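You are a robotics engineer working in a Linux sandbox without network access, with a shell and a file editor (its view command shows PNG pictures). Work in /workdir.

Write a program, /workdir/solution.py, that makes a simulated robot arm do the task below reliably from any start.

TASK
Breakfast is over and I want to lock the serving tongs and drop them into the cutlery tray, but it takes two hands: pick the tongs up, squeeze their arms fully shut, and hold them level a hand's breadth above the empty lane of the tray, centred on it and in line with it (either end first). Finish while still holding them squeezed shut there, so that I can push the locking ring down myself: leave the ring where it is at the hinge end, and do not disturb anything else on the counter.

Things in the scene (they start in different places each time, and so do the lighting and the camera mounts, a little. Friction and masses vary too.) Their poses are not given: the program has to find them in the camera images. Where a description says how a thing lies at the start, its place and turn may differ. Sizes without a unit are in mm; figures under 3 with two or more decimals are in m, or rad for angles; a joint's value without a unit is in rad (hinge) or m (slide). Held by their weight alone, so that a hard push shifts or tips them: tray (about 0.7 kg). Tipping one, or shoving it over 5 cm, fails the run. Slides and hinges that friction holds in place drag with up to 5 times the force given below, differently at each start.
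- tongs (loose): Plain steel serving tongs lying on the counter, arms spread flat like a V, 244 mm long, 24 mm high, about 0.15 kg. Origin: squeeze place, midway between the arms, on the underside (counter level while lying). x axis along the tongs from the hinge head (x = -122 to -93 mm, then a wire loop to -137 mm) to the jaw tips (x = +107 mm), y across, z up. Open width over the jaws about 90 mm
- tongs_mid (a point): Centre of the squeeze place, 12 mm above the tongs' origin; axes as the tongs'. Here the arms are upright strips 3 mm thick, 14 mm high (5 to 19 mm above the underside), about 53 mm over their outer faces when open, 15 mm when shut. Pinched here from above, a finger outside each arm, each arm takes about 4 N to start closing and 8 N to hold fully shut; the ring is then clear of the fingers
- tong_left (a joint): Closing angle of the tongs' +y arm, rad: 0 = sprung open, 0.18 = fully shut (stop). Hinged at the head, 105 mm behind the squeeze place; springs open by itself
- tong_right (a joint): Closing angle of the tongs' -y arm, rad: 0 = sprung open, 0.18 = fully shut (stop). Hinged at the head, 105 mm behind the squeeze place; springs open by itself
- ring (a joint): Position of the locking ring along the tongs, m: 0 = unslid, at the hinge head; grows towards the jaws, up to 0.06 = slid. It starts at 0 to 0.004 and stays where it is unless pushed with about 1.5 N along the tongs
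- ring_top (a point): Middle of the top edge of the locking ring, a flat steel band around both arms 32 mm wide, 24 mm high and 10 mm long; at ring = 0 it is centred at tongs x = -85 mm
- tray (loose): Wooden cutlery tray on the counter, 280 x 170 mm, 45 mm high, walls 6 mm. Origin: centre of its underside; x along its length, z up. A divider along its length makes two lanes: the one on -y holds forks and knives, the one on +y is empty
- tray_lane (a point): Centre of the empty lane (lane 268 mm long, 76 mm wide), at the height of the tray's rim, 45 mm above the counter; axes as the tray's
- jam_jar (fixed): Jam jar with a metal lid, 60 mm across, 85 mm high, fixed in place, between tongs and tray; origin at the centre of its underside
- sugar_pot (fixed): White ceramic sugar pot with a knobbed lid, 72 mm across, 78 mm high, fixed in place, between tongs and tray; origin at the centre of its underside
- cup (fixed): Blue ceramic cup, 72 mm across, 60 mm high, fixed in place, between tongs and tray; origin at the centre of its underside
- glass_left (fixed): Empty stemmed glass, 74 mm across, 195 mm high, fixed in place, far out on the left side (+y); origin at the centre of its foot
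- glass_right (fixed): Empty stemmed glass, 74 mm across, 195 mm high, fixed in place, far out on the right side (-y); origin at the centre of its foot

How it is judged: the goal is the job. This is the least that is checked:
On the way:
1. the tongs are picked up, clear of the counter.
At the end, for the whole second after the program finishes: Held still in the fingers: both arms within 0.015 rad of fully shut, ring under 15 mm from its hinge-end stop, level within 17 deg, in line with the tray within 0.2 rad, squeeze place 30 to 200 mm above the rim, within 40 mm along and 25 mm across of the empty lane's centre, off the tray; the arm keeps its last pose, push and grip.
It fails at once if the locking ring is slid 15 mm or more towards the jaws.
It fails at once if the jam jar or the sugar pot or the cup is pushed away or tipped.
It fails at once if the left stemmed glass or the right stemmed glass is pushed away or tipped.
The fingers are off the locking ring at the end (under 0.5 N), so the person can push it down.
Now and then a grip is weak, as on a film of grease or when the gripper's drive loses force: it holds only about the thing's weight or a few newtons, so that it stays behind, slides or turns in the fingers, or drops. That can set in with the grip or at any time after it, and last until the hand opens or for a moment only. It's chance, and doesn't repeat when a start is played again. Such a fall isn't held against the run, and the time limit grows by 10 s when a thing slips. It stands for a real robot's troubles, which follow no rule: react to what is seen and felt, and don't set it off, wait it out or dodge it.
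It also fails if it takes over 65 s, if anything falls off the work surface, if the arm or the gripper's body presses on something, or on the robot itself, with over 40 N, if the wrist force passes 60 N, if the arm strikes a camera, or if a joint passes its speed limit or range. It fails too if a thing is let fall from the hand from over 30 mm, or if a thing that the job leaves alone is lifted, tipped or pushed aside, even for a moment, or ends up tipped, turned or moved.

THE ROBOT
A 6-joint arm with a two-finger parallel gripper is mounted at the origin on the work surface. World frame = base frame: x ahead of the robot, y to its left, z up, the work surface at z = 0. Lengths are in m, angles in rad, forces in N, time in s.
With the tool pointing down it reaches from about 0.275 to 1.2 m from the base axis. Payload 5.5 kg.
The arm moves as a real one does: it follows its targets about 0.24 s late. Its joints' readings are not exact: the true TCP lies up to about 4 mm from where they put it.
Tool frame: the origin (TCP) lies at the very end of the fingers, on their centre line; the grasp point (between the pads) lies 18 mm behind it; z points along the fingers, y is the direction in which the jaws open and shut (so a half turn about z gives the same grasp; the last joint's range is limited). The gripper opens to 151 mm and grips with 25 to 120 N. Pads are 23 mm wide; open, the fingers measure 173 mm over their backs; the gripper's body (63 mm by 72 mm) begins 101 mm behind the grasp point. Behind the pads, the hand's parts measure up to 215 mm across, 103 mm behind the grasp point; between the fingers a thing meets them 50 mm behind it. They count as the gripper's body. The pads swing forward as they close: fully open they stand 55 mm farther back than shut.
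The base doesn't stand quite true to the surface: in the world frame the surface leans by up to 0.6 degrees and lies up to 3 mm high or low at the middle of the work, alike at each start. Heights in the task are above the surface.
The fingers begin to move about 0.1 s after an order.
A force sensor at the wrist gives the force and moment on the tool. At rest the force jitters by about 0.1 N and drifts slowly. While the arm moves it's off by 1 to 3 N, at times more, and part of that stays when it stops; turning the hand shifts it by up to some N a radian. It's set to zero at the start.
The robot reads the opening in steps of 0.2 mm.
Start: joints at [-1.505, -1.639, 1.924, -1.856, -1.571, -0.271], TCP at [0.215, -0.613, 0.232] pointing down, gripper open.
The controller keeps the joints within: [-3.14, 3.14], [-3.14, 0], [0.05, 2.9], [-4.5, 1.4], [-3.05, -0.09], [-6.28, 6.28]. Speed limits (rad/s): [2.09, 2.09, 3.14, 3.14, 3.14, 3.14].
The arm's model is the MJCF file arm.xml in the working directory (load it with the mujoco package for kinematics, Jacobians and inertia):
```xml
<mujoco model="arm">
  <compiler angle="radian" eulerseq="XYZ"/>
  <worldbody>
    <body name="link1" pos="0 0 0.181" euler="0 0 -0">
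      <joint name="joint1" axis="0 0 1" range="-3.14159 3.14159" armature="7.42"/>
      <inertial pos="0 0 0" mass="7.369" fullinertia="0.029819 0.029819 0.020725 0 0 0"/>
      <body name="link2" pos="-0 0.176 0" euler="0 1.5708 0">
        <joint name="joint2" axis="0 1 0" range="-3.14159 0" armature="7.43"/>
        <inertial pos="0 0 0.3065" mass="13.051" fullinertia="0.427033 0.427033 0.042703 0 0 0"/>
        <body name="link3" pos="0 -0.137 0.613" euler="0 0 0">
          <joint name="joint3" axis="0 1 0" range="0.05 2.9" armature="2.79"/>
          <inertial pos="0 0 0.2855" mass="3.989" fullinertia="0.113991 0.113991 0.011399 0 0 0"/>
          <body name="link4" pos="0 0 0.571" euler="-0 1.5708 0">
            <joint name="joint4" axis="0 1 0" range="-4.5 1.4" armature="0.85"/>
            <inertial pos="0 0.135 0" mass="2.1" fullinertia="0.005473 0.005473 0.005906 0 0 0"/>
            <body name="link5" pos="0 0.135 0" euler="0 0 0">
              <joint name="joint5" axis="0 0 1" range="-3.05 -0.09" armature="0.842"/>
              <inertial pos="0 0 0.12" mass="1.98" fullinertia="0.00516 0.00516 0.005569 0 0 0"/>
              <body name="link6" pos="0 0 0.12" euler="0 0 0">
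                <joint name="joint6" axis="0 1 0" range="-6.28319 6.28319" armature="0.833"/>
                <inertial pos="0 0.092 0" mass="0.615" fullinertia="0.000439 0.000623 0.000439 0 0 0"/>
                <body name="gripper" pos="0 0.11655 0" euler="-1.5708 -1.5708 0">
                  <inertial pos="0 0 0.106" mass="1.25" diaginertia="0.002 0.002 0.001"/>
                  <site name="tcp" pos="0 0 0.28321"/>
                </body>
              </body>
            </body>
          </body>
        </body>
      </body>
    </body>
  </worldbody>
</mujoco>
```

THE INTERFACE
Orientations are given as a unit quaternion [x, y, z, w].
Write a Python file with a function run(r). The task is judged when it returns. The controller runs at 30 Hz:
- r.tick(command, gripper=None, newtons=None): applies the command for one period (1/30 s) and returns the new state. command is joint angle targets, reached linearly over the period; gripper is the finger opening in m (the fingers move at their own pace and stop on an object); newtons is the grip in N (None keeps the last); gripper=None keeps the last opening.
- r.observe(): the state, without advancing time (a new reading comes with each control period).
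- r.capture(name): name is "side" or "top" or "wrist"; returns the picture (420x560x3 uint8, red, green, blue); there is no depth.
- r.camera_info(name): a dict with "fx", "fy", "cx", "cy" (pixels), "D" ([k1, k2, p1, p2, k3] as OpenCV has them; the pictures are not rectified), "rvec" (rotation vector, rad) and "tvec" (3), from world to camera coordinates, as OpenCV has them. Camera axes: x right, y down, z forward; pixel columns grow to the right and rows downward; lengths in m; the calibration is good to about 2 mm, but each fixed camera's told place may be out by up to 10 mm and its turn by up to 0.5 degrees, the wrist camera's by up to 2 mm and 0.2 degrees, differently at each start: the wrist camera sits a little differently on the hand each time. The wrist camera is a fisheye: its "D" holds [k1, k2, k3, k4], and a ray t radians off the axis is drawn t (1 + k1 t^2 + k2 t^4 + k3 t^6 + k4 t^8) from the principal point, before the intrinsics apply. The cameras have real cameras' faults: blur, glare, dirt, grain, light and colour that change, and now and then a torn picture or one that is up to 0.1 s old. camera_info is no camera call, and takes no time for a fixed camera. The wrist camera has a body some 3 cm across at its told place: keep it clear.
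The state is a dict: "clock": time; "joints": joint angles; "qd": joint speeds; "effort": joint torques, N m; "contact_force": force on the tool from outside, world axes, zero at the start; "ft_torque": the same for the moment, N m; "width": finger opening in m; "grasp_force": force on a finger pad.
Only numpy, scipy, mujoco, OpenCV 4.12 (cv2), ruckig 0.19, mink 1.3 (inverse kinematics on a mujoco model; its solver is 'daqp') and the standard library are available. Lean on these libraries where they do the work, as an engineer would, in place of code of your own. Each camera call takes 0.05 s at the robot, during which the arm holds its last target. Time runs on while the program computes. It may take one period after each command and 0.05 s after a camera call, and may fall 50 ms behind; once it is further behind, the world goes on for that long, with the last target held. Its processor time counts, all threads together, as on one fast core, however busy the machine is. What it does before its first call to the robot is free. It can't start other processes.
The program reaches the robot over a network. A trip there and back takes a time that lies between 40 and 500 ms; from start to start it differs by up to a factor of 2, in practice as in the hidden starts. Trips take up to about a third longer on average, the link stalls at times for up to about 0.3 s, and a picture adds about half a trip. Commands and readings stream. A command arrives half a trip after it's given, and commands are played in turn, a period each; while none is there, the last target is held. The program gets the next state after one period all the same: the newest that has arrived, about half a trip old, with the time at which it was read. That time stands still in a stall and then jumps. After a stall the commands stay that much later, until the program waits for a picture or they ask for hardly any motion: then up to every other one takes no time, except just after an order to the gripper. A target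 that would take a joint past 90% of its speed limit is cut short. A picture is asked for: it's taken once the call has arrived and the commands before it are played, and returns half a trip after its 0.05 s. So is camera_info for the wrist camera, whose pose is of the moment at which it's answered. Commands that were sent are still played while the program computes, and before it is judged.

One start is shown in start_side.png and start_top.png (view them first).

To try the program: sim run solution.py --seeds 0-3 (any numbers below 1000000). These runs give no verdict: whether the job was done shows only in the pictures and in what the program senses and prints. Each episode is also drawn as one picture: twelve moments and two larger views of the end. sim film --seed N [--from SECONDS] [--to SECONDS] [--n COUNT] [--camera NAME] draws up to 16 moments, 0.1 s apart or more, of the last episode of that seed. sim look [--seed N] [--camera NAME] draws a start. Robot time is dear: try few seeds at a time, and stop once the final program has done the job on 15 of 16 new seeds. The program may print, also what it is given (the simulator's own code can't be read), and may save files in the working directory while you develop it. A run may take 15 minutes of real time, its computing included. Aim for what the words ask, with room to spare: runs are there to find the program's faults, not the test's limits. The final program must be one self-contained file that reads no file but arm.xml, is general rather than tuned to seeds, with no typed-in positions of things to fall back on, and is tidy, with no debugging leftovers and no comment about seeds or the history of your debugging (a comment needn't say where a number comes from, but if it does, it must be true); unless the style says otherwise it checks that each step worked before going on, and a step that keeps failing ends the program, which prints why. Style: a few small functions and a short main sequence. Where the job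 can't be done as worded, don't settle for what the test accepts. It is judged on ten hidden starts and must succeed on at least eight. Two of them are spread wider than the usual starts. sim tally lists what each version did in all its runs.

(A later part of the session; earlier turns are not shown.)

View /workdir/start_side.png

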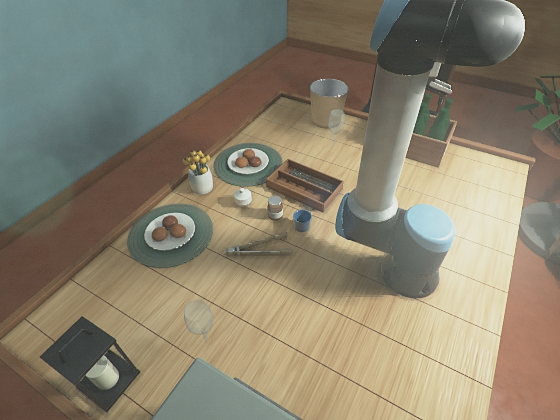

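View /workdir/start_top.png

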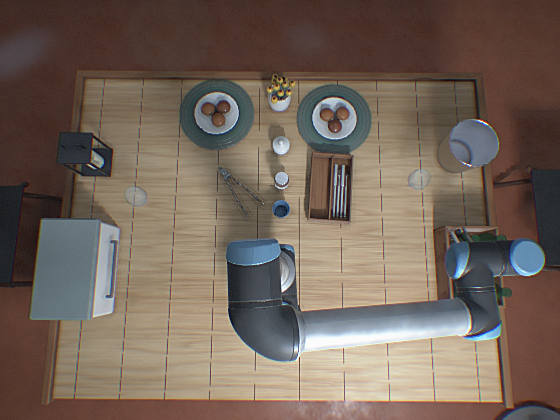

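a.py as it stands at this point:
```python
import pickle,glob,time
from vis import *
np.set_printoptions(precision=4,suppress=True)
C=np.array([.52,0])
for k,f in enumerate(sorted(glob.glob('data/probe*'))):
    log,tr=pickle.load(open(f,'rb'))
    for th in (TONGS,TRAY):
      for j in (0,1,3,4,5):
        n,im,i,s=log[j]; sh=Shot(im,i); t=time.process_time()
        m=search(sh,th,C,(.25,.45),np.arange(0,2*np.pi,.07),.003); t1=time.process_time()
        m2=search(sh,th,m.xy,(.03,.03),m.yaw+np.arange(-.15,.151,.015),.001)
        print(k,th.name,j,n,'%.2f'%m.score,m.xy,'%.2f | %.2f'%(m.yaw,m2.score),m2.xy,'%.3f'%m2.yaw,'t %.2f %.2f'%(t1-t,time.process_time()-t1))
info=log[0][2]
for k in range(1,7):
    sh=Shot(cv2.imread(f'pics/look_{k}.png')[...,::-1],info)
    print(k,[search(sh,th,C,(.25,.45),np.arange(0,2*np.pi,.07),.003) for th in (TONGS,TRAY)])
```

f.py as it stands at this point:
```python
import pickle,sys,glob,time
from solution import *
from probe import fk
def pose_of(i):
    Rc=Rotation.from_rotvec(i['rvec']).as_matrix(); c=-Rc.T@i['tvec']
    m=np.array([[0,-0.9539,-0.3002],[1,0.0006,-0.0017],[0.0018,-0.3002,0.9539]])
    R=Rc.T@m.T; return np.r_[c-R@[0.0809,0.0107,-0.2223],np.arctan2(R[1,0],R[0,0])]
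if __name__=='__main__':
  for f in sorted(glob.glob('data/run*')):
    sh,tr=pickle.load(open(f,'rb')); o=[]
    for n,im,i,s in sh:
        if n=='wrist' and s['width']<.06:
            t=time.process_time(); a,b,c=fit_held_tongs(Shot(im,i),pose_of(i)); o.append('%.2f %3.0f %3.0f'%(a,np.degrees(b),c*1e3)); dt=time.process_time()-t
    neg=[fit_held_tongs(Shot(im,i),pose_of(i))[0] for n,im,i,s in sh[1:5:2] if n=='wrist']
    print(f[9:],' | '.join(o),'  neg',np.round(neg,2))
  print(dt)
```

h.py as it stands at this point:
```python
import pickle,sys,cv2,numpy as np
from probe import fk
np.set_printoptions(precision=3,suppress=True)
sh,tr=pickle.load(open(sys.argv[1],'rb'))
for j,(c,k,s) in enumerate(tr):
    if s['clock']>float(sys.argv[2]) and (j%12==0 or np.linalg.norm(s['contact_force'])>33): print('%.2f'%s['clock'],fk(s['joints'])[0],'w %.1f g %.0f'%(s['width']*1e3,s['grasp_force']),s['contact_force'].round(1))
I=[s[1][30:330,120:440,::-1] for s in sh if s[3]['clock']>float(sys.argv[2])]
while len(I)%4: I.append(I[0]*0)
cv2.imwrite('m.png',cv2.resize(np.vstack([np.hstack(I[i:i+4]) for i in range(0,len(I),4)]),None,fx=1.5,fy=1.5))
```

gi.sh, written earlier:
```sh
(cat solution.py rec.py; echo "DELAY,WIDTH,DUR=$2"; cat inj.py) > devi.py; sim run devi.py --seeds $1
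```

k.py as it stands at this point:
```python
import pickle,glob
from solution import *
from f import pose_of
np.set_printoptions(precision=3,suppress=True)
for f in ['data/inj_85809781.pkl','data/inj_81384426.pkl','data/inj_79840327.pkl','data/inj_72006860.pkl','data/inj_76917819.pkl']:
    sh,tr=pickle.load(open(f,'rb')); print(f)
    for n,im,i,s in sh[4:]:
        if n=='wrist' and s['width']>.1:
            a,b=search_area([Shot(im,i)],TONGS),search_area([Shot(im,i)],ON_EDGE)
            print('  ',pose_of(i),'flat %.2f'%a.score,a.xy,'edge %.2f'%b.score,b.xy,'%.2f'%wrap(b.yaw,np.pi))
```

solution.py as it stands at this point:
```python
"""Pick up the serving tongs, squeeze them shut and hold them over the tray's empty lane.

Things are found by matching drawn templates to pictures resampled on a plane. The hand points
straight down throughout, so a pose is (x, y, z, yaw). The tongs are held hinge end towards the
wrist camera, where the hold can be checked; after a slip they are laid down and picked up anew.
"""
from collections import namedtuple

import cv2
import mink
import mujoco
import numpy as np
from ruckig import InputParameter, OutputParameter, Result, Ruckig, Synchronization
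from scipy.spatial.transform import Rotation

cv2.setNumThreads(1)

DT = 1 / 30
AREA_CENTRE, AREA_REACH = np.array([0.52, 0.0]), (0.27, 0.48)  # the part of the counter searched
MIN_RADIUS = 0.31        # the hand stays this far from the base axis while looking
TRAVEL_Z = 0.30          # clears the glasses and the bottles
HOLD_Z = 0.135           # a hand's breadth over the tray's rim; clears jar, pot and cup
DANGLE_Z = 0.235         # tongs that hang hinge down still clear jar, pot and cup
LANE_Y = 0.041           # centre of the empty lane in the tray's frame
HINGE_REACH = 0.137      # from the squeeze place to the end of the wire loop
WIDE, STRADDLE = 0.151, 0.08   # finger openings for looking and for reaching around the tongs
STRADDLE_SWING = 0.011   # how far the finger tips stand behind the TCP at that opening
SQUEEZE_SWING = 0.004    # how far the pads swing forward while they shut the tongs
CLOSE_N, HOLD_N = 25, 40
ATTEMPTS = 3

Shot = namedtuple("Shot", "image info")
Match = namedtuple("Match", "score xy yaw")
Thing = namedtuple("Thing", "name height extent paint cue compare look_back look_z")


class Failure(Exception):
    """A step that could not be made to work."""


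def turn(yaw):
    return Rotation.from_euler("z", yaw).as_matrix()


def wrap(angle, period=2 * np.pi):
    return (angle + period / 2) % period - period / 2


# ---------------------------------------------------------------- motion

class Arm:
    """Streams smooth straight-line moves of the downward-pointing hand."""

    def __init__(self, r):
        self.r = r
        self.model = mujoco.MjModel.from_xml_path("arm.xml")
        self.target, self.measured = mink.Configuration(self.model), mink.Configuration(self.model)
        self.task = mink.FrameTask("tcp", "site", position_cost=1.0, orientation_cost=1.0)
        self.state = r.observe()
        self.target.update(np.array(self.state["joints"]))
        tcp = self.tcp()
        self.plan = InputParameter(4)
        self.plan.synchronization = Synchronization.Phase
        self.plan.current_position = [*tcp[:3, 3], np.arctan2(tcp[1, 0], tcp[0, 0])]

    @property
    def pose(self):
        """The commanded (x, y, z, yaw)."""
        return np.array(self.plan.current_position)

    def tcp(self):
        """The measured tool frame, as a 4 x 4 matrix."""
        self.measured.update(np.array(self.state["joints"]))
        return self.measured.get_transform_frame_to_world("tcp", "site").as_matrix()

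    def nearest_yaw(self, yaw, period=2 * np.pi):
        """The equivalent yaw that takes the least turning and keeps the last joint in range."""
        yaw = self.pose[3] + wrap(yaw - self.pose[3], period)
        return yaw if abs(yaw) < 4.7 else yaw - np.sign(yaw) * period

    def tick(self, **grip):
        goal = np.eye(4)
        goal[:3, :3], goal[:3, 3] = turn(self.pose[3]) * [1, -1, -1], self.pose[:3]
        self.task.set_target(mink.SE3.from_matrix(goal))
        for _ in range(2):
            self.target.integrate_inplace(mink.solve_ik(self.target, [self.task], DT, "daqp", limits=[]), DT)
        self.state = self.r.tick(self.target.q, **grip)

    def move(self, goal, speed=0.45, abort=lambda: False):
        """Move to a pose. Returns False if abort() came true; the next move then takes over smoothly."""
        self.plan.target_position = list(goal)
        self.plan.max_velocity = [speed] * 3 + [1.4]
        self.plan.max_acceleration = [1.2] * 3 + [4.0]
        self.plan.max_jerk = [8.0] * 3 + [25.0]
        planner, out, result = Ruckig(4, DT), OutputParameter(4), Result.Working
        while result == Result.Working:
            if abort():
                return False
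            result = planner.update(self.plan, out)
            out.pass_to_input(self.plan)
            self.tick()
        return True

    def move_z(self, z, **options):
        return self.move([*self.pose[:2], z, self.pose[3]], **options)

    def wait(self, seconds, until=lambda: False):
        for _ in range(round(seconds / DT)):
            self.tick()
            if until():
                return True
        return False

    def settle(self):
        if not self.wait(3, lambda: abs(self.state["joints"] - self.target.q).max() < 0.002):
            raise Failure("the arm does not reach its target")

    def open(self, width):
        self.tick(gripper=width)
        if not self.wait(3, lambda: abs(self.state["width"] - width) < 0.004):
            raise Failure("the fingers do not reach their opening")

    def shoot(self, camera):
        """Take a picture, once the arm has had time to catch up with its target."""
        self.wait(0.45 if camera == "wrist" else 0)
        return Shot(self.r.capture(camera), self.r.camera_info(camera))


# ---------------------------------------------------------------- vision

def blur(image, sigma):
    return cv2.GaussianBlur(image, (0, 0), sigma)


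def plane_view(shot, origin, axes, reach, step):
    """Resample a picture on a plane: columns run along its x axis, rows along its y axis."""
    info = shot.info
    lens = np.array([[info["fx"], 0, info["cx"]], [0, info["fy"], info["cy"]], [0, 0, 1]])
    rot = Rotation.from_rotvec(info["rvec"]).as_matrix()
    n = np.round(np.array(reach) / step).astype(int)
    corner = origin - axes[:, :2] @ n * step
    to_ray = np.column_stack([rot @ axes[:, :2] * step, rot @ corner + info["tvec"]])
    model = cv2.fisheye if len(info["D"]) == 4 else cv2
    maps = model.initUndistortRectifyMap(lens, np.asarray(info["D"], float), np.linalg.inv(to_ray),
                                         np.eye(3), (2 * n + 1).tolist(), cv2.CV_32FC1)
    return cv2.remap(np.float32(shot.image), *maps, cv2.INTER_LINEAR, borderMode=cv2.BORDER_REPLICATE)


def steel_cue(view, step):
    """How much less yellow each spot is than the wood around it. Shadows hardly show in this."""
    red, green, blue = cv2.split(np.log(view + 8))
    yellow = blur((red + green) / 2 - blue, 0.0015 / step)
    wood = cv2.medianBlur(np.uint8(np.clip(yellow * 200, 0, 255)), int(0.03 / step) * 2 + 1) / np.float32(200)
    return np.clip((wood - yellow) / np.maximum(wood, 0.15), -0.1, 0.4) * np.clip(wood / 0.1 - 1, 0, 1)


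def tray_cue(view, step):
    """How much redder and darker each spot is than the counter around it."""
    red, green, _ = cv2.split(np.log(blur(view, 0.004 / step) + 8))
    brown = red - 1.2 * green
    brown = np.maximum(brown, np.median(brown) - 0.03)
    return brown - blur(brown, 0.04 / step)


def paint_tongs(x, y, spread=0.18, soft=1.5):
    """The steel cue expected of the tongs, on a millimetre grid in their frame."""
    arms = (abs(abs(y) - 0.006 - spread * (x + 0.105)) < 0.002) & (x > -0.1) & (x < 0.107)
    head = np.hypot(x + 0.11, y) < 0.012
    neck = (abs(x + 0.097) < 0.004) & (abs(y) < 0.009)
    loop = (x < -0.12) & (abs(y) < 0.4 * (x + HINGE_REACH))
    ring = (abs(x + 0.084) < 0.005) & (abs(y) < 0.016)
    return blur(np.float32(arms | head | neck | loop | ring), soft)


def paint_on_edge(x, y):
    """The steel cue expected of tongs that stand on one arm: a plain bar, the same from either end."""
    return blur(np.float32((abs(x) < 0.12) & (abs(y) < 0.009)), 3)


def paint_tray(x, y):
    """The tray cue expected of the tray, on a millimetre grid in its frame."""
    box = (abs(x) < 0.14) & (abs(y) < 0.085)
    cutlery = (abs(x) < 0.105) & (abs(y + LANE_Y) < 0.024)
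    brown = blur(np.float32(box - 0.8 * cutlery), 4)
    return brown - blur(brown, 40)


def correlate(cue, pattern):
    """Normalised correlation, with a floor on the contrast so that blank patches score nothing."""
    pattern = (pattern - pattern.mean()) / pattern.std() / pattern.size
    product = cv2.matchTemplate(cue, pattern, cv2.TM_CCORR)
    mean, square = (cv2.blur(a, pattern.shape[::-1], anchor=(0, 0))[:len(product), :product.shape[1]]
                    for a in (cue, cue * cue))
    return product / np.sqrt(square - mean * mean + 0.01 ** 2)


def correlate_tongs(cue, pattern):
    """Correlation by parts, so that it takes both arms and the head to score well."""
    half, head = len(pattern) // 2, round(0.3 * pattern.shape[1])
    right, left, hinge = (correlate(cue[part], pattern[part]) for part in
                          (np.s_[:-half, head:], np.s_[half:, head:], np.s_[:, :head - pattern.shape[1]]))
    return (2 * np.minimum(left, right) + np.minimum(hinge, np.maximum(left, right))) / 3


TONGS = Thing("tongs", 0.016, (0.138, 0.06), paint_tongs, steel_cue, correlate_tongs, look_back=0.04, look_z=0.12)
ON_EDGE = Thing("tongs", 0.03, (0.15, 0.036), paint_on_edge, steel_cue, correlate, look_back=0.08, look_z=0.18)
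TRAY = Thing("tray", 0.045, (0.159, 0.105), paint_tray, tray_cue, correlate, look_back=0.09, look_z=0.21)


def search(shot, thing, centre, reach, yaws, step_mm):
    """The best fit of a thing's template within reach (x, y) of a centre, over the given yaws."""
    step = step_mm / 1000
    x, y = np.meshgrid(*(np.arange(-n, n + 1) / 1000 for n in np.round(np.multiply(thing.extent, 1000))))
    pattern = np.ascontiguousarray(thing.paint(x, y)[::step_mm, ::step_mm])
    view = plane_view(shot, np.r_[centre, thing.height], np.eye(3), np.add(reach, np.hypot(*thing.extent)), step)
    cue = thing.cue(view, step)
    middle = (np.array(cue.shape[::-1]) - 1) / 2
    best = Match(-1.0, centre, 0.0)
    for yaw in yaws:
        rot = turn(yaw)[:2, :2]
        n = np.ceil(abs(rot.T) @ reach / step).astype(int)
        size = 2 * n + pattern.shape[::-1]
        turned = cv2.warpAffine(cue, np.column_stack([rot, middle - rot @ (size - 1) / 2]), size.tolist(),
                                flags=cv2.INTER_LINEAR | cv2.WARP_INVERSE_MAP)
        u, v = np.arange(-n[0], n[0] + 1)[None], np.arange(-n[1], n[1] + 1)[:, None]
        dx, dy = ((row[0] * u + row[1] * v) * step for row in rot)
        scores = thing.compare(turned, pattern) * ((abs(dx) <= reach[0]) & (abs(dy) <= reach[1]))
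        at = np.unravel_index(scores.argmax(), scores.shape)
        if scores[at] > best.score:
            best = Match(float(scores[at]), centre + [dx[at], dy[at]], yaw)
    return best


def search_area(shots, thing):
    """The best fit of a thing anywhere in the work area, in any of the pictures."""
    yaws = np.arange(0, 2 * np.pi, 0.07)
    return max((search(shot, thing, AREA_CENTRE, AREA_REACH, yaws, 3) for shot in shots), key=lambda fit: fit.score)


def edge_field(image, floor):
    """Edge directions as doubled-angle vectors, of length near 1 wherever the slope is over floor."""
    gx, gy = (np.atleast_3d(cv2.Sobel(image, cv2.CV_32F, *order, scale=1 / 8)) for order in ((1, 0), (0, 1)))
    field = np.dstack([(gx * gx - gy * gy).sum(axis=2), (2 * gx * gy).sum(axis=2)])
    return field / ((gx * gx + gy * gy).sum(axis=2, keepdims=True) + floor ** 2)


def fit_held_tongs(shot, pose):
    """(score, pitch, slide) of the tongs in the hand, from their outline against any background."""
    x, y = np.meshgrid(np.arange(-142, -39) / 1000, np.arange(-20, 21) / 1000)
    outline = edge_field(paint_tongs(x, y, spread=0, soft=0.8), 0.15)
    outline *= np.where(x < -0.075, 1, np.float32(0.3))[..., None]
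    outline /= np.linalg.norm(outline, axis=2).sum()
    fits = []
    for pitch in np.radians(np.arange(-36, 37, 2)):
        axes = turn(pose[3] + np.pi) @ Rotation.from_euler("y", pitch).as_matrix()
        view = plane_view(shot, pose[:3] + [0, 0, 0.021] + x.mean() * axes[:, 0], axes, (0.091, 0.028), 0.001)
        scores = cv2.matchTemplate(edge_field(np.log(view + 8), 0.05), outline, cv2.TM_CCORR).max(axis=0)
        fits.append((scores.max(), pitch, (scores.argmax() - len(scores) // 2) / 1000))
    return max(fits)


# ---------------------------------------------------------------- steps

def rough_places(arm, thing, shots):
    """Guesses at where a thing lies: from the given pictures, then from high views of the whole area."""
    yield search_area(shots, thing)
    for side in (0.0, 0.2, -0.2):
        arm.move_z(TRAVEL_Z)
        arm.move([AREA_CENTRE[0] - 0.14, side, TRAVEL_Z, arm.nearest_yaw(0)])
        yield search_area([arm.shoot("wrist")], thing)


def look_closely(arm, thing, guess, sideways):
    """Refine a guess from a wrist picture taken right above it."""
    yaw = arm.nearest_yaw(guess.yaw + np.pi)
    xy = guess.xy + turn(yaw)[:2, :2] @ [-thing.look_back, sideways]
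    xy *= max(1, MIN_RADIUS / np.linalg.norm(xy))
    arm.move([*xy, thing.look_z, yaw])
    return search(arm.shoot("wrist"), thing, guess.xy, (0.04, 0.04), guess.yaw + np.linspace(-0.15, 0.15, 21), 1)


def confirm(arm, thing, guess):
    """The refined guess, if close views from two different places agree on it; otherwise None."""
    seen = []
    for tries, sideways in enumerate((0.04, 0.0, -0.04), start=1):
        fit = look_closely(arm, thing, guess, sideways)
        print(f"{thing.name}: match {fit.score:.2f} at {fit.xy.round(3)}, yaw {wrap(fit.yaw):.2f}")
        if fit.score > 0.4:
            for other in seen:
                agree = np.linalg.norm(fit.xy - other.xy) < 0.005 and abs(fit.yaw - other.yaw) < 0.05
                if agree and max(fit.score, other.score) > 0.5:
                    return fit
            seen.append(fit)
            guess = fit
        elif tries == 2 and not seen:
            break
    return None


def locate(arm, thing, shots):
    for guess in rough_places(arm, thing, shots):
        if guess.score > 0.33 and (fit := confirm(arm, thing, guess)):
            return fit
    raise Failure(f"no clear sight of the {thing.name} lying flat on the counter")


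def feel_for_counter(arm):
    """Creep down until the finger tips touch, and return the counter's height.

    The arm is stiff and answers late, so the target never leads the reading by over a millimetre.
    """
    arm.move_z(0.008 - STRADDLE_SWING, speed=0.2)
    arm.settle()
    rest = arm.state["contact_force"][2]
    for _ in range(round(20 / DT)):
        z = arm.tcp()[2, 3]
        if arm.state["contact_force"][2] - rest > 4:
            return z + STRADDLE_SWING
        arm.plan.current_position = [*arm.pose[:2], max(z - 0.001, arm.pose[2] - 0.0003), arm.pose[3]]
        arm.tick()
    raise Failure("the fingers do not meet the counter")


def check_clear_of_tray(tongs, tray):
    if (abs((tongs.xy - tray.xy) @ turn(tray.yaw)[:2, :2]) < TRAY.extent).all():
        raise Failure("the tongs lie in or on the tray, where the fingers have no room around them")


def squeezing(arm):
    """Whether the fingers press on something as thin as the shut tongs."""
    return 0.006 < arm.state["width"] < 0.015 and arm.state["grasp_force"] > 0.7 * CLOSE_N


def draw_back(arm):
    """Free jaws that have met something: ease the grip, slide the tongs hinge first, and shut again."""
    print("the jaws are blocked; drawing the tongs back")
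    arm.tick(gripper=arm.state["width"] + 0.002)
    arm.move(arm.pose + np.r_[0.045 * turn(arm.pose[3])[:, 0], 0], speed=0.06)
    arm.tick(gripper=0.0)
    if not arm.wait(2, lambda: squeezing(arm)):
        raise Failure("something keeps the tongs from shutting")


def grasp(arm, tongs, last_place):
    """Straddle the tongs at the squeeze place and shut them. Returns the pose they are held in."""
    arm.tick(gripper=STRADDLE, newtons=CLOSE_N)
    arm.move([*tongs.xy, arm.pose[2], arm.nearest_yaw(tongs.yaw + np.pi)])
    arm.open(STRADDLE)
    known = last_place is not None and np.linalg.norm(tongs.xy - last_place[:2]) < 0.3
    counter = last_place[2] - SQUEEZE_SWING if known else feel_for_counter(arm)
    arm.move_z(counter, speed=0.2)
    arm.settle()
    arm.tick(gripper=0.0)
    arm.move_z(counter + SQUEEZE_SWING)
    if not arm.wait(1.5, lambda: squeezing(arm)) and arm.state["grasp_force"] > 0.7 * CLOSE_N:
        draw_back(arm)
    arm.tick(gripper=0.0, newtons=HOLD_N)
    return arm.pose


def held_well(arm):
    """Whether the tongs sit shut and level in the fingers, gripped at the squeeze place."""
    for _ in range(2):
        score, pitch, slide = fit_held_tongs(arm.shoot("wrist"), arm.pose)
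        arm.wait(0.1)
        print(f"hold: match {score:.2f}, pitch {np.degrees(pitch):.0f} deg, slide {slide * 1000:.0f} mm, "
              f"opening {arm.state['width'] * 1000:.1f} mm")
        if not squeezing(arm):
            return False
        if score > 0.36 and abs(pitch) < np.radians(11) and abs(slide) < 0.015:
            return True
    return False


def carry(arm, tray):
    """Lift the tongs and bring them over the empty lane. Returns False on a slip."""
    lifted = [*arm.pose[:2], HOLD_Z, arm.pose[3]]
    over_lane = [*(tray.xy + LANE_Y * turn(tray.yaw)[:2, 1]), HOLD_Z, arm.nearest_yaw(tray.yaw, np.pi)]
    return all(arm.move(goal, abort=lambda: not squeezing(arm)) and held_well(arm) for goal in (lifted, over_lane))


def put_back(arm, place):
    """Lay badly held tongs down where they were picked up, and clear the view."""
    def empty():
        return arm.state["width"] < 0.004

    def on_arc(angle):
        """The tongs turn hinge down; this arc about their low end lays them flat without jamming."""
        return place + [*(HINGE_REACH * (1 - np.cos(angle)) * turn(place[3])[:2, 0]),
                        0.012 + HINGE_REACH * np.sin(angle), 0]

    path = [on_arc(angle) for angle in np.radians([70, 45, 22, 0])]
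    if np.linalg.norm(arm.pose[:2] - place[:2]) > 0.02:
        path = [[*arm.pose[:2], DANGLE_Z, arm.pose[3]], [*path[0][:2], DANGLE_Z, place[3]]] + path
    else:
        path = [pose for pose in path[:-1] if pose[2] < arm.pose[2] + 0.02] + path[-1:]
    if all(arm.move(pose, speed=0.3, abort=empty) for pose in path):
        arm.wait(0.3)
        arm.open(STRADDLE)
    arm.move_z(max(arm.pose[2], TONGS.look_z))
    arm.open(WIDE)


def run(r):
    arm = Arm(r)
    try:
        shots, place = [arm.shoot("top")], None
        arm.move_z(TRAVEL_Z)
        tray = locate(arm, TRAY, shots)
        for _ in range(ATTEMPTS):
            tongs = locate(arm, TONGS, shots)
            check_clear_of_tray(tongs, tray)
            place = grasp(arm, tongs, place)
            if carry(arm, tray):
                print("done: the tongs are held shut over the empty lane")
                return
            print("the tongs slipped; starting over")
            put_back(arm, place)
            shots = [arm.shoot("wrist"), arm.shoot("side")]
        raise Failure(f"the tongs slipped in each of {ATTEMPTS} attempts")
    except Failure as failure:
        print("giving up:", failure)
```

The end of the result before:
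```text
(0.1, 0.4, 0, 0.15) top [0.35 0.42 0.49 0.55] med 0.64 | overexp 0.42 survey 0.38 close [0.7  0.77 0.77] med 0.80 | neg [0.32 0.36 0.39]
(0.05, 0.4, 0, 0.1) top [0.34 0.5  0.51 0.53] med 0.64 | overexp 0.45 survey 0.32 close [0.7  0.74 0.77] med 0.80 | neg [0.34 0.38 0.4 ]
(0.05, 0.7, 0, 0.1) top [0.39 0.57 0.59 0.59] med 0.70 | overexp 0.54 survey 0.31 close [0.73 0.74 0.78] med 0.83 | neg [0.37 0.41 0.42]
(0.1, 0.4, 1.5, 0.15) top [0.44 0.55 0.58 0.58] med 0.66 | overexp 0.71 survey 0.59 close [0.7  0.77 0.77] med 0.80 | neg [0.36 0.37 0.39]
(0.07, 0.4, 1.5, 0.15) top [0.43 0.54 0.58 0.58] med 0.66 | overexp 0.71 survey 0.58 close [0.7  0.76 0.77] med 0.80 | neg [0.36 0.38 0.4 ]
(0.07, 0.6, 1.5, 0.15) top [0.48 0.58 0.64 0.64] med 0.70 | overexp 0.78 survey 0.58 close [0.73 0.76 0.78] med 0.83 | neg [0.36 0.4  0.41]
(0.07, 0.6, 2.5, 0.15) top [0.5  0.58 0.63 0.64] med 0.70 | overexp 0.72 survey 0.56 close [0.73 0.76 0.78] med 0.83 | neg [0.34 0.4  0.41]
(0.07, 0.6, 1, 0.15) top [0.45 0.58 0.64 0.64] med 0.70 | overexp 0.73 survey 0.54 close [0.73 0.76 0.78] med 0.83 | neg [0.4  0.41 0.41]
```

```bash
cd /workdir; python - <<'E'
s=open('solution.py').read()
def rep(a,b):
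    global s
    assert s.count(a)==1,a
    s=s.replace(a,b)
a=s.index("def steel_cue"); b=s.index("def tray_cue")
s=s[:a]+'''def yellowness(view):
    """A colour ratio in which shadows hardly show, raised where overexposure has clipped the wood."""
    red, green, blue = cv2.split(np.log(view + 8))
    clipped = np.clip((view[..., 0] - 245) / 10, 0, 1) * np.clip((view[..., 1] - 205) / 50, 0, 1)
    return ((red + green) / 2 - blue) * (1 + 1.5 * clipped)


def steel_cue(view, step):
    """How much less yellow each spot is than the wood around it."""
    yellow = blur(yellowness(view), 0.0015 / step)
    wood = cv2.medianBlur(np.uint8(np.clip(yellow * 200, 0, 255)), int(0.03 / step) * 2 + 1) / np.float32(200)
    return np.clip((wood - yellow) / np.maximum(wood, 0.15), -0.1, 0.6) * np.clip(wood / 0.07 - 1, 0, 1)


'''+s[b:]
rep("def correlate(cue, pattern):","def correlate(cue, pattern, floor=0.01):")
rep("+ 0.01 ** 2)","+ floor ** 2)")
rep("so that blank patches score nothing","so that faint patches score little")
rep('''ON_EDGE = Thing("tongs", 0.03, (0.15, 0.036), paint_on_edge, steel_cue, correlate, look_back=0.08, look_z=0.18)''',
'''ON_EDGE = Thing("tongs on edge", 0.03, (0.15, 0.036), paint_on_edge, steel_cue, partial(correlate, floor=0.12),
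                look_back=0.08, look_z=0.18)''')
rep("from collections import namedtuple\n","from collections import namedtuple\nfrom functools import partial\n")
rep('''def search(shot, thing, centre, reach, yaws, step_mm):
    """The best fit of a thing's template within reach (x, y) of a centre, over the given yaws."""''','''def search(shot, thing, centre, reach, yaws, step_mm, tray=None):
    """The best fit of a thing within reach (x, y) of a centre, over the given yaws, and outside a given tray."""''')
a=s.index("        u, v = np.arange"); b=s.index("def edge_field")
s=s[:a]+'''        shift = np.dstack(np.meshgrid(*(np.arange(-k, k + 1) * step for k in n))) @ rot.T
        allowed = within(shift, reach)
        if tray:
            allowed &= ~within((centre + shift - tray.xy) @ turn(tray.yaw)[:2, :2], TRAY.extent)
        scores = thing.compare(turned, pattern) * allowed
        at = np.unravel_index(scores.argmax(), scores.shape)
        if scores[at] > best.score:
            best = Match(float(scores[at]), centre + shift[at], yaw)
    return best


def search_area(shot, thing, tray=None):
    return search(shot, thing, AREA_CENTRE, AREA_REACH, np.arange(0, 2 * np.pi, 0.07), 3, tray)


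'''+s[b:]
rep('''# ---------------------------------------------------------------- motion''','''def within(points, reach):
    return (abs(points[..., 0]) <= reach[0]) & (abs(points[..., 1]) <= reach[1])


def offset(xy, yaw, along, across=0.0):
    return xy + turn(yaw)[:2, :2] @ [along, across]


# ---------------------------------------------------------------- motion''')
a=s.index("def rough_places"); b=s.index("def confirm")
s=s[:a]+'''def look_from(arm, xy, z, yaw):
    arm.move([*xy * max(1, MIN_RADIUS / np.linalg.norm(xy)), z, yaw])
    return arm.shoot("wrist")


def survey(arm, y):
    """A wrist picture from high over the work area, taken around the given y."""
    arm.move_z(TRAVEL_Z)
    return look_from(arm, offset([AREA_CENTRE[0], y], arm.pose[3], -0.16), TRAVEL_Z, arm.pose[3])


def look_closely(arm, thing, guess, sideways=0.0):
    """Refine a guess from a wrist picture taken right above it. Returns the fit and the picture."""
    yaw = arm.nearest_yaw(guess.yaw + np.pi)
    shot = look_from(arm, offset(guess.xy, yaw, -thing.look_back, sideways), thing.look_z, yaw)
    fit = search(shot, thing, guess.xy, (0.04, 0.04), guess.yaw + np.linspace(-0.15, 0.15, 21), 1)
    print(f"{thing.name}: match {fit.score:.2f} at {fit.xy.round(3)}, yaw {wrap(fit.yaw):.2f}")
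    return fit, shot


'''+s[b:]
rep('''        fit = look_closely(arm, thing, guess, sideways)
        print(f"{thing.name}: match {fit.score:.2f} at {fit.xy.round(3)}, yaw {wrap(fit.yaw):.2f}")
''','''        fit, _ = look_closely(arm, thing, guess, sideways)
''')
a=s.index("def locate("); b=s.index("def feel_for_counter")
s=s[:a]+'''def locate(arm, thing, guess, tray=None):
    """Where a thing lies: near the guess, or failing that, wherever fresh surveys show it."""
    surveys = (search_area(survey(arm, y), thing, tray) for y in (0.0, 0.25, -0.25))
    for rough in chain([guess], surveys):
        if rough.score > 0.36 and (fit := confirm(arm, thing, rough)):
            return fit
    raise Failure(f"no clear sight of the {thing.name} lying flat on the open counter")


'''+s[b:]
rep("from functools import partial\n","from functools import partial\nfrom itertools import chain\n")
a=s.index("def check_clear_of_tray"); b=s.index("def squeezing"); s=s[:a]+s[b:]
rep("arm.move(arm.pose + np.r_[0.045 * turn(arm.pose[3])[:, 0], 0], speed=0.06)","arm.move([*offset(arm.pose[:2], arm.pose[3], 0.045), *arm.pose[2:]], speed=0.06)")
rep("*(tray.xy + LANE_Y * turn(tray.yaw)[:2, 1])","*offset(tray.xy, tray.yaw, 0, LANE_Y)")
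rep('''        return place + [*(HINGE_REACH * (1 - np.cos(angle)) * turn(place[3])[:2, 0]),
                        0.012 + HINGE_REACH * np.sin(angle), 0]''','''        return [*offset(place[:2], place[3], HINGE_REACH * (1 - np.cos(angle))),
                place[2] + 0.012 + HINGE_REACH * np.sin(angle), place[3]]''')
rep('''    arm.move_z(max(arm.pose[2], TONGS.look_z))
    arm.open(WIDE)
''','''    rise_and_open(arm)
''')
rep('''def put_back(''','''def rise_and_open(arm):
    arm.move_z(max(arm.pose[2], TONGS.look_z))
    arm.tick(gripper=WIDE)


def put_back(''')
rep("and clear the view.","if they are still in the hand.")
rep("picked up, if they","picked up, if they")
a=s.index("def run(")
s=s[:a]+'''def tip_over(arm, bar, shot):
    """Nudge the upper arm of tongs that stand on edge, towards the side with more bare counter."""
    yellow = yellowness(plane_view(shot, np.r_[bar.xy, 0.02], turn(bar.yaw), (0.14, 0.12), 0.004))
    right, left = np.array_split(abs(yellow / np.median(yellow) - 1) > 0.3, 2)
    side = 1 if left.mean() < right.mean() else -1
    yaw = arm.nearest_yaw(bar.yaw, np.pi)
    start, end = (offset(bar.xy, bar.yaw, 0, side * across) for across in (-0.04, 0.025))
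    arm.tick(gripper=0.0)
    arm.move([*start, TONGS.look_z, yaw])
    arm.open(0.0)
    arm.move([*start, 0.034, yaw], speed=0.15)
    arm.move([*end, 0.034, yaw], speed=0.08)
    rise_and_open(arm)


def find_again(arm, tray):
    """A guess at where the tongs lie after a slip; tongs that landed on edge are first laid flat."""
    y = np.clip(arm.pose[1], -0.3, 0.3)
    shot = survey(arm, y)
    flat = search_area(shot, TONGS, tray)
    bar = search(shot, ON_EDGE, np.array([AREA_CENTRE[0], y]), (0.2, 0.27), np.arange(0, np.pi, 0.07), 3, tray)
    if flat.score < 0.55 < bar.score + 0.1:
        bar, shot = look_closely(arm, ON_EDGE, bar._replace(yaw=arm.nearest_yaw(bar.yaw, np.pi) - np.pi))
        if bar.score > 0.65:
            tip_over(arm, bar, shot)
            return search_area(survey(arm, y), TONGS, tray)
    return flat


def run(r):
    arm = Arm(r)
    try:
        overview = arm.shoot("top")
        arm.move_z(TRAVEL_Z)
        tray = locate(arm, TRAY, search_area(overview, TRAY))
        place = None
        for attempt in range(ATTEMPTS):
            guess = find_again(arm, tray) if attempt else search_area(overview, TONGS, tray)
            place = grasp(arm, locate(arm, TONGS, guess, tray), place)
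            if carry(arm, tray):
                print("done: the tongs are held shut over the empty lane")
                return
            print("the tongs slipped")
            put_back(arm, place)
        raise Failure(f"the tongs slipped in each of {ATTEMPTS} attempts")
    except Failure as failure:
        print("giving up:", failure)
'''
s=s.replace("flat.score < 0.55 < bar.score + 0.1","flat.score < 0.55 and bar.score > 0.45")
open('solution.py','w').write(s)
E
cat > k.py <<'E'
import pickle,glob,time
from solution import *
from f import pose_of
np.set_printoptions(precision=3,suppress=True)
for f,y in [('data/inj_85809781.pkl',-.3),('data/inj_81384426.pkl',.25),('data/inj_79840327.pkl',.3),('data/inj_72006860.pkl',.22),('data/inj_76917819.pkl',.2)]:
    sh,tr=pickle.load(open(f,'rb')); print(f); tray=search_area(Shot(*sh[1][1:3]),TRAY)
    for n,im,i,s in sh[4:]:
        if n=='wrist' and s['width']>.1:
            t=time.process_time();a=search_area(Shot(im,i),TONGS,tray);t=time.process_time()-t;b=search(Shot(im,i),ON_EDGE,np.array([.52,y]),(.2,.27),np.arange(0,np.pi,.07),3,tray)
            print('  ',pose_of(i),'flat %.2f'%a.score,a.xy,'edge %.2f'%b.score,b.xy,'%.2f'%wrap(b.yaw,np.pi))
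print(t)
E
python k.py
```

```text
data/inj_85809781.pkl
   [ 0.463 -0.291  0.12  -1.097] flat 0.81 [ 0.48  -0.325] edge 0.48 [ 0.507 -0.334] -1.32
   [ 0.48  -0.326  0.135 -1.097] flat 0.33 [0.618 0.474] edge 0.50 [ 0.449 -0.298] -1.11
   [ 0.696  0.341  0.12  -1.952] flat 0.31 [0.256 0.008] edge 0.57 [ 0.422 -0.222] 1.19
   [ 0.659  0.356  0.12  -1.952] flat 0.35 [0.254 0.017] edge 0.32 [ 0.598 -0.036] 0.00
   [ 0.38 -0.    0.3   0.  ] flat 0.30 [0.618 0.139] edge 0.64 [ 0.404 -0.2  ] -1.11
   [0.38 0.2  0.3  0.  ] flat 0.37 [ 0.358 -0.158] edge 0.65 [ 0.408 -0.188] -1.11
   [ 0.369 -0.103  0.12  -0.902] flat 0.32 [ 0.371 -0.21 ] edge 0.78 [ 0.398 -0.203] -1.11
   [ 0.338 -0.128  0.12  -0.902] flat 0.29 [ 0.369 -0.204] edge 0.80 [ 0.4   -0.199] -1.11
   [ 0.38 -0.2   0.3   0.  ] flat 0.32 [0.585 0.205] edge 0.79 [ 0.397 -0.202] -1.04
data/inj_81384426.pkl
   [ 0.501  0.313  0.12  -0.452] flat 0.78 [0.537 0.292] edge 0.62 [0.348 0.255] 1.33
   [ 0.608  0.256  0.146 -0.467] flat 0.35 [ 0.322 -0.373] edge 0.71 [0.357 0.132] 1.40
   [ 0.288 -0.331  0.12  -0.132] flat 0.39 [0.588 0.316] edge 0.71 [0.563 0.468] -1.32
   [ 0.282 -0.371  0.12  -0.132] flat 0.41 [0.591 0.318] edge 0.69 [0.566 0.472] -1.32
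   [ 0.38 -0.    0.3   0.  ] flat 0.42 [0.548 0.39 ] edge 0.58 [0.57  0.372] -1.11
   [ 0.564  0.438  0.12  -0.971] flat 0.30 [0.304 0.424] edge 0.69 [0.57  0.347] -0.90
   [ 0.531  0.415  0.12  -0.972] flat 0.32 [0.283 0.118] edge 0.81 [0.567 0.345] -0.90
   [ 0.38  0.2   0.3  -0.  ] flat 0.46 [ 0.412 -0.382] edge 0.56 [0.577 0.349] -1.04
   [ 0.378 -0.337  0.12  -0.132] flat 0.51 [0.585 0.33 ] edge 0.73 [0.553 0.476] -1.25
   [ 0.372 -0.377  0.12  -0.132] flat 0.50 [0.586 0.327] edge 0.72 [0.553 0.485] -1.25
   [ 0.38 -0.2   0.3   0.  ] flat 0.40 [0.549 0.383] edge 0.69 [0.557 0.399] -1.11
   [ 0.578  0.414  0.12  -1.041] flat 0.29 [0.283 0.121] edge 0.73 [0.568 0.349] -0.90
   [ 0.543  0.394  0.12  -1.042] flat 0.33 [0.28  0.118] edge 0.80 [0.566 0.347] -0.90
data/inj_79840327.pkl
   [ 0.465 -0.347  0.12   1.323] flat 0.72 [ 0.476 -0.304] edge 0.33 [0.382 0.171] -1.39
   [0.446 0.35  0.201 2.376] flat 0.33 [0.607 0.256] edge 0.58 [0.54  0.232] 0.77
   [ 0.662  0.251  0.12  -2.512] flat 0.33 [0.557 0.275] edge 0.63 [0.544 0.219] 0.77
   [ 0.38 -0.    0.3   0.  ] flat 0.29 [0.575 0.307] edge 0.61 [0.53  0.218] 0.70
   [0.38 0.2  0.3  0.  ] flat 0.31 [0.62 0.27] edge 0.68 [0.578 0.259] 0.70
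   [ 0.38 -0.2   0.3   0.  ] flat 0.36 [0.631 0.321] edge 0.57 [0.578 0.277] 0.91
data/inj_72006860.pkl
   [0.571 0.215 0.12  1.283] flat 0.75 [0.583 0.251] edge 0.60 [0.655 0.013] 0.07
   [0.577 0.22  0.235 1.346] flat 0.32 [0.455 0.031] edge 0.53 [0.32  0.084] -0.48
   [ 0.657 -0.34   0.12   2.738] flat 0.56 [0.448 0.02 ] edge 0.58 [0.442 0.026] 0.91
   [ 0.38 -0.    0.3   0.  ] flat 0.58 [0.457 0.029] edge 0.50 [ 0.323 -0.047] 1.54
   [0.398 0.012 0.12  1.058] flat 0.58 [0.452 0.032] edge 0.50 [0.476 0.035] 1.26
   [ 0.432 -0.007  0.12   1.088] flat 0.63 [0.453 0.027] edge 0.50 [0.478 0.032] 1.26
data/inj_76917819.pkl
   [ 0.601  0.216  0.12  -2.077] flat 0.79 [0.58  0.177] edge 0.74 [0.49  0.455] -0.13
   [ 0.579  0.176  0.12  -2.092] flat 0.58 [0.581 0.179] edge 0.74 [0.475 0.414] -0.20
   [ 0.637  0.197  0.12  -2.092] flat 0.73 [0.584 0.184] edge 0.73 [0.532 0.436] -0.20
   [ 0.604  0.217  0.12  -2.092] flat 0.77 [0.584 0.184] edge 0.75 [0.499 0.458] -0.20
0.5399759949999989
```

```bash
cd /workdir; sh gi.sh 25 1.3,0.042,0.6 & sleep 3; wait; sh gi.sh 27 2.0,0.03,0.2; sh gi.sh 26 4.3,0.04,0.5
```

```text
seed 25: stopped at 65.00 s: out of time (65.0 s, 4.43 s of it while the program computed)
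  peaks (forces smoothed over 0.04 s; joint_speed as a share of its limit): {'wrist_N': 29.1, 'joint_speed': 0.66}
  printed:
    tray: match 0.71 at [0.414 0.148], yaw 0.35
    tray: match 0.70 at [0.414 0.149], yaw 0.35
    tongs: match 0.82 at [ 0.48  -0.326], yaw 2.04
    tongs: match 0.82 at [ 0.48  -0.326], yaw 2.04
    INJECT 25.1167
    hold: match 0.13, pitch 36 deg, slide 33 mm, opening 0.0 mm
    the tongs slipped
    tongs on edge: match 0.82 at [ 0.409 -0.198], yaw 1.96
    tongs: match 0.09 at [0.787 0.167], yaw -0.27
    tongs: match 0.13 at [0.787 0.164], yaw -0.27
    tongs: match 0.19 at [ 0.365 -0.247], yaw 2.60
    tongs: match 0.18 at [ 0.357 -0.23 ], yaw 2.44
    data/inj_85809781.pkl
seed 25 drawn, picture: /workdir/pics/film_30_25.png
1 run
seed 27: ran (43.75 s, 2.42 s of it while the program computed)
  peaks (forces smoothed over 0.04 s; joint_speed as a share of its limit): {'wrist_N': 23.57, 'joint_speed': 0.58}
  printed:
    tray: match 0.81 at [ 0.429 -0.248], yaw -0.33
    tray: match 0.78 at [ 0.43  -0.246], yaw -0.33
    tongs: match 0.82 at [0.538 0.294], yaw 2.68
    tongs: match 0.84 at [0.537 0.291], yaw 2.68
    INJECT 22.7417
    hold: match 0.58, pitch 0 deg, slide -1 mm, opening 30.1 mm
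    the tongs slipped
    tongs: match 0.82 at [0.534 0.297], yaw 2.64
    tongs: match 0.84 at [0.533 0.297], yaw 2.64
    hold: match 0.58, pitch 0 deg, slide -1 mm, opening 11.2 mm
    hold: match 0.60, pitch 0 deg, slide -1 mm, opening 11.2 mm
    done: the tongs are held shut over the empty lane
    data/inj_81384426.pkl
seed 27 drawn, picture: /workdir/pics/film_31_27.png
1 run
seed 26: ran (53.74 s, 2.48 s of it while the program computed)
  peaks (forces smoothed over 0.04 s; joint_speed as a share of its limit): {'wrist_N': 38.7, 'joint_speed': 0.8}
  printed:
    tray: match 0.64 at [0.413 0.371], yaw -0.61
    tray: match 0.53 at [0.417 0.37 ], yaw -0.61
    tongs: match 0.82 at [ 0.475 -0.308], yaw -1.82
    tongs: match 0.82 at [ 0.477 -0.308], yaw -1.83
    hold: match 0.61, pitch -2 deg, slide -3 mm, opening 11.2 mm
    INJECT 27.8917
    the tongs slipped
    tongs: match 0.80 at [0.321 0.193], yaw 2.77
    tongs: match 0.79 at [0.321 0.192], yaw 2.77
    hold: match 0.50, pitch -2 deg, slide -2 mm, opening 11.4 mm
    hold: match 0.58, pitch -2 deg, slide -2 mm, opening 11.4 mm
    done: the tongs are held shut over the empty lane
    data/inj_79840327.pkl
seed 26 drawn, picture: /workdir/pics/film_32_26.png
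1 run
```

```bash
cd /workdir; python h.py data/inj_85809781.pkl 28 > o.txt; sed -n 1,50p o.txt;  sim film --seed 25 --from 35 --to 43 --n 12 --camera wrist
```

View /workdir/m.png

```text
28.27 [ 0.48  -0.326  0.146] w 46.2 g 0 [-0.2  0.7 -0.9]
28.71 [ 0.482 -0.328  0.249] w 115.7 g 0 [-0.5  0.3  1.7]
29.10 [ 0.48  -0.324  0.296] w 150.7 g 0 [ 0.5 -0.5  0.2]
29.52 [ 0.465 -0.241  0.301] w 150.7 g 0 [ 0.1 -1.2  0.6]
31.84 [ 0.447 -0.158  0.3  ] w 150.7 g 0 [-0.2  0.   0.2]
32.23 [ 0.447 -0.158  0.3  ] w 150.7 g 0 [-0.3  0.1  0.3]
32.62 [ 0.433 -0.151  0.275] w 150.7 g 0 [-0.1 -1.   2.1]
33.02 [ 0.39  -0.13   0.197] w 150.7 g 0 [-1.   0.3 -1.6]
34.58 [ 0.38  -0.125  0.18 ] w 150.7 g 0 [ 0.  -0.1  0.5]
34.99 [ 0.386 -0.13   0.175] w 114.4 g 0 [-1.  -0.4  1.2]
35.40 [ 0.434 -0.172  0.132] w 43.2 g 0 [0.8 0.4 0.3]
35.81 [ 0.445 -0.182  0.121] w 0.0 g 0 [0.3 0.  0.1]
36.03 [ 0.446 -0.182  0.12 ] w 0.0 g 0 [-0.  -0.1  0.1]
36.61 [ 0.446 -0.182  0.115] w 0.0 g 0 [-0.6  0.   1.8]
37.01 [ 0.446 -0.183  0.072] w -0.0 g 0 [-1.3 -0.9  0.5]
37.40 [ 0.444 -0.183  0.038] w -0.0 g 0 [-0.3  0.3  0.6]
37.79 [ 0.421 -0.193  0.034] w -0.0 g 0 [0.1 0.8 0.8]
38.20 [ 0.392 -0.204  0.034] w -0.0 g 0 [-0.9  0.  -0.1]
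38.57 [ 0.386 -0.207  0.059] w -0.0 g 0 [-0.2 -0.5 -0.2]
39.00 [ 0.386 -0.207  0.114] w 14.4 g 0 [-0.7 -0.5 -0.1]
39.39 [ 0.386 -0.208  0.17 ] w 77.0 g 0 [ 0.2  0.5 -0.5]
39.79 [ 0.387 -0.208  0.277] w 139.1 g 0 [-1.7 -0.6  1. ]
40.21 [ 0.411 -0.189  0.299] w 150.7 g 0 [-0.9  0.5  0.5]
42.33 [ 0.459 -0.152  0.3  ] w 150.7 g 0 [-0.6  0.2  0.1]
42.74 [ 0.459 -0.152  0.3  ] w 150.7 g 0 [-0.7 -0.2  0.4]
43.14 [ 0.484 -0.131  0.287] w 150.7 g 0 [-1.6  0.1  0.7]
43.49 [ 0.549 -0.076  0.251] w 150.7 g 0 [ 0.1 -0.5  1.4]
43.94 [0.646 0.009 0.198] w 150.7 g 0 [-0.   0.9 -0.3]
44.33 [0.729 0.083 0.152] w 150.7 g 0 [ 0.5 -0.2  0.7]
45.99 [0.782 0.133 0.12 ] w 150.7 g 0 [0.2 0.9 0.4]
46.40 [0.782 0.133 0.12 ] w 150.7 g 0 [0.2 1.1 0.3]
46.77 [0.784 0.149 0.12 ] w 150.7 g 0 [ 0.1  1.6 -0.2]
48.46 [0.787 0.172 0.12 ] w 150.7 g 0 [0.7 0.8 0.1]
48.87 [0.787 0.172 0.121] w 150.7 g 0 [ 0.7  1.  -0.6]
49.27 [0.788 0.172 0.192] w 150.7 g 0 [1.7 0.5 0.1]
49.68 [0.788 0.172 0.287] w 150.7 g 0 [0.4 0.8 1.2]
50.08 [0.771 0.142 0.299] w 150.7 g 0 [0.6 2.5 0.1]
50.48 [0.709 0.03  0.301] w 150.7 g 0 [-0.7 -0.3  0.7]
52.64 [ 0.679 -0.02   0.3  ] w 150.7 g 0 [0.3 1.2 0.7]
53.00 [ 0.678 -0.02   0.3  ] w 150.7 g 0 [1.1 1.4 0.7]
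53.43 [ 0.636 -0.039  0.276] w 150.7 g 0 [ 0.4  1.6 -0.4]
53.85 [ 0.572 -0.062  0.244] w 150.7 g 0 [-1.4  0.8 -1.1]
54.23 [ 0.529 -0.078  0.223] w 150.7 g 0 [ 1.  -0.9  1.3]
54.63 [ 0.464 -0.102  0.191] w 150.7 g 0 [-1.5  0.6  1.1]
55.02 [ 0.397 -0.126  0.158] w 150.7 g 0 [-0.6 -1.   0.4]
56.62 [ 0.33  -0.153  0.12 ] w 150.7 g 0 [-0.2  0.3  0.5]
57.02 [ 0.329 -0.154  0.12 ] w 150.7 g 0 [ 0.9  0.1 -0.3]
58.62 [ 0.304 -0.184  0.12 ] w 150.7 g 0 [0.1 0.1 0.3]
59.02 [ 0.304 -0.184  0.12 ] w 150.7 g 0 [-0.1  0.1  0.2]
59.44 [ 0.304 -0.184  0.14 ] w 150.7 g 0 [ 0.1 -0.  -1. ]
picture: /workdir/pics/part_3_25.png
```

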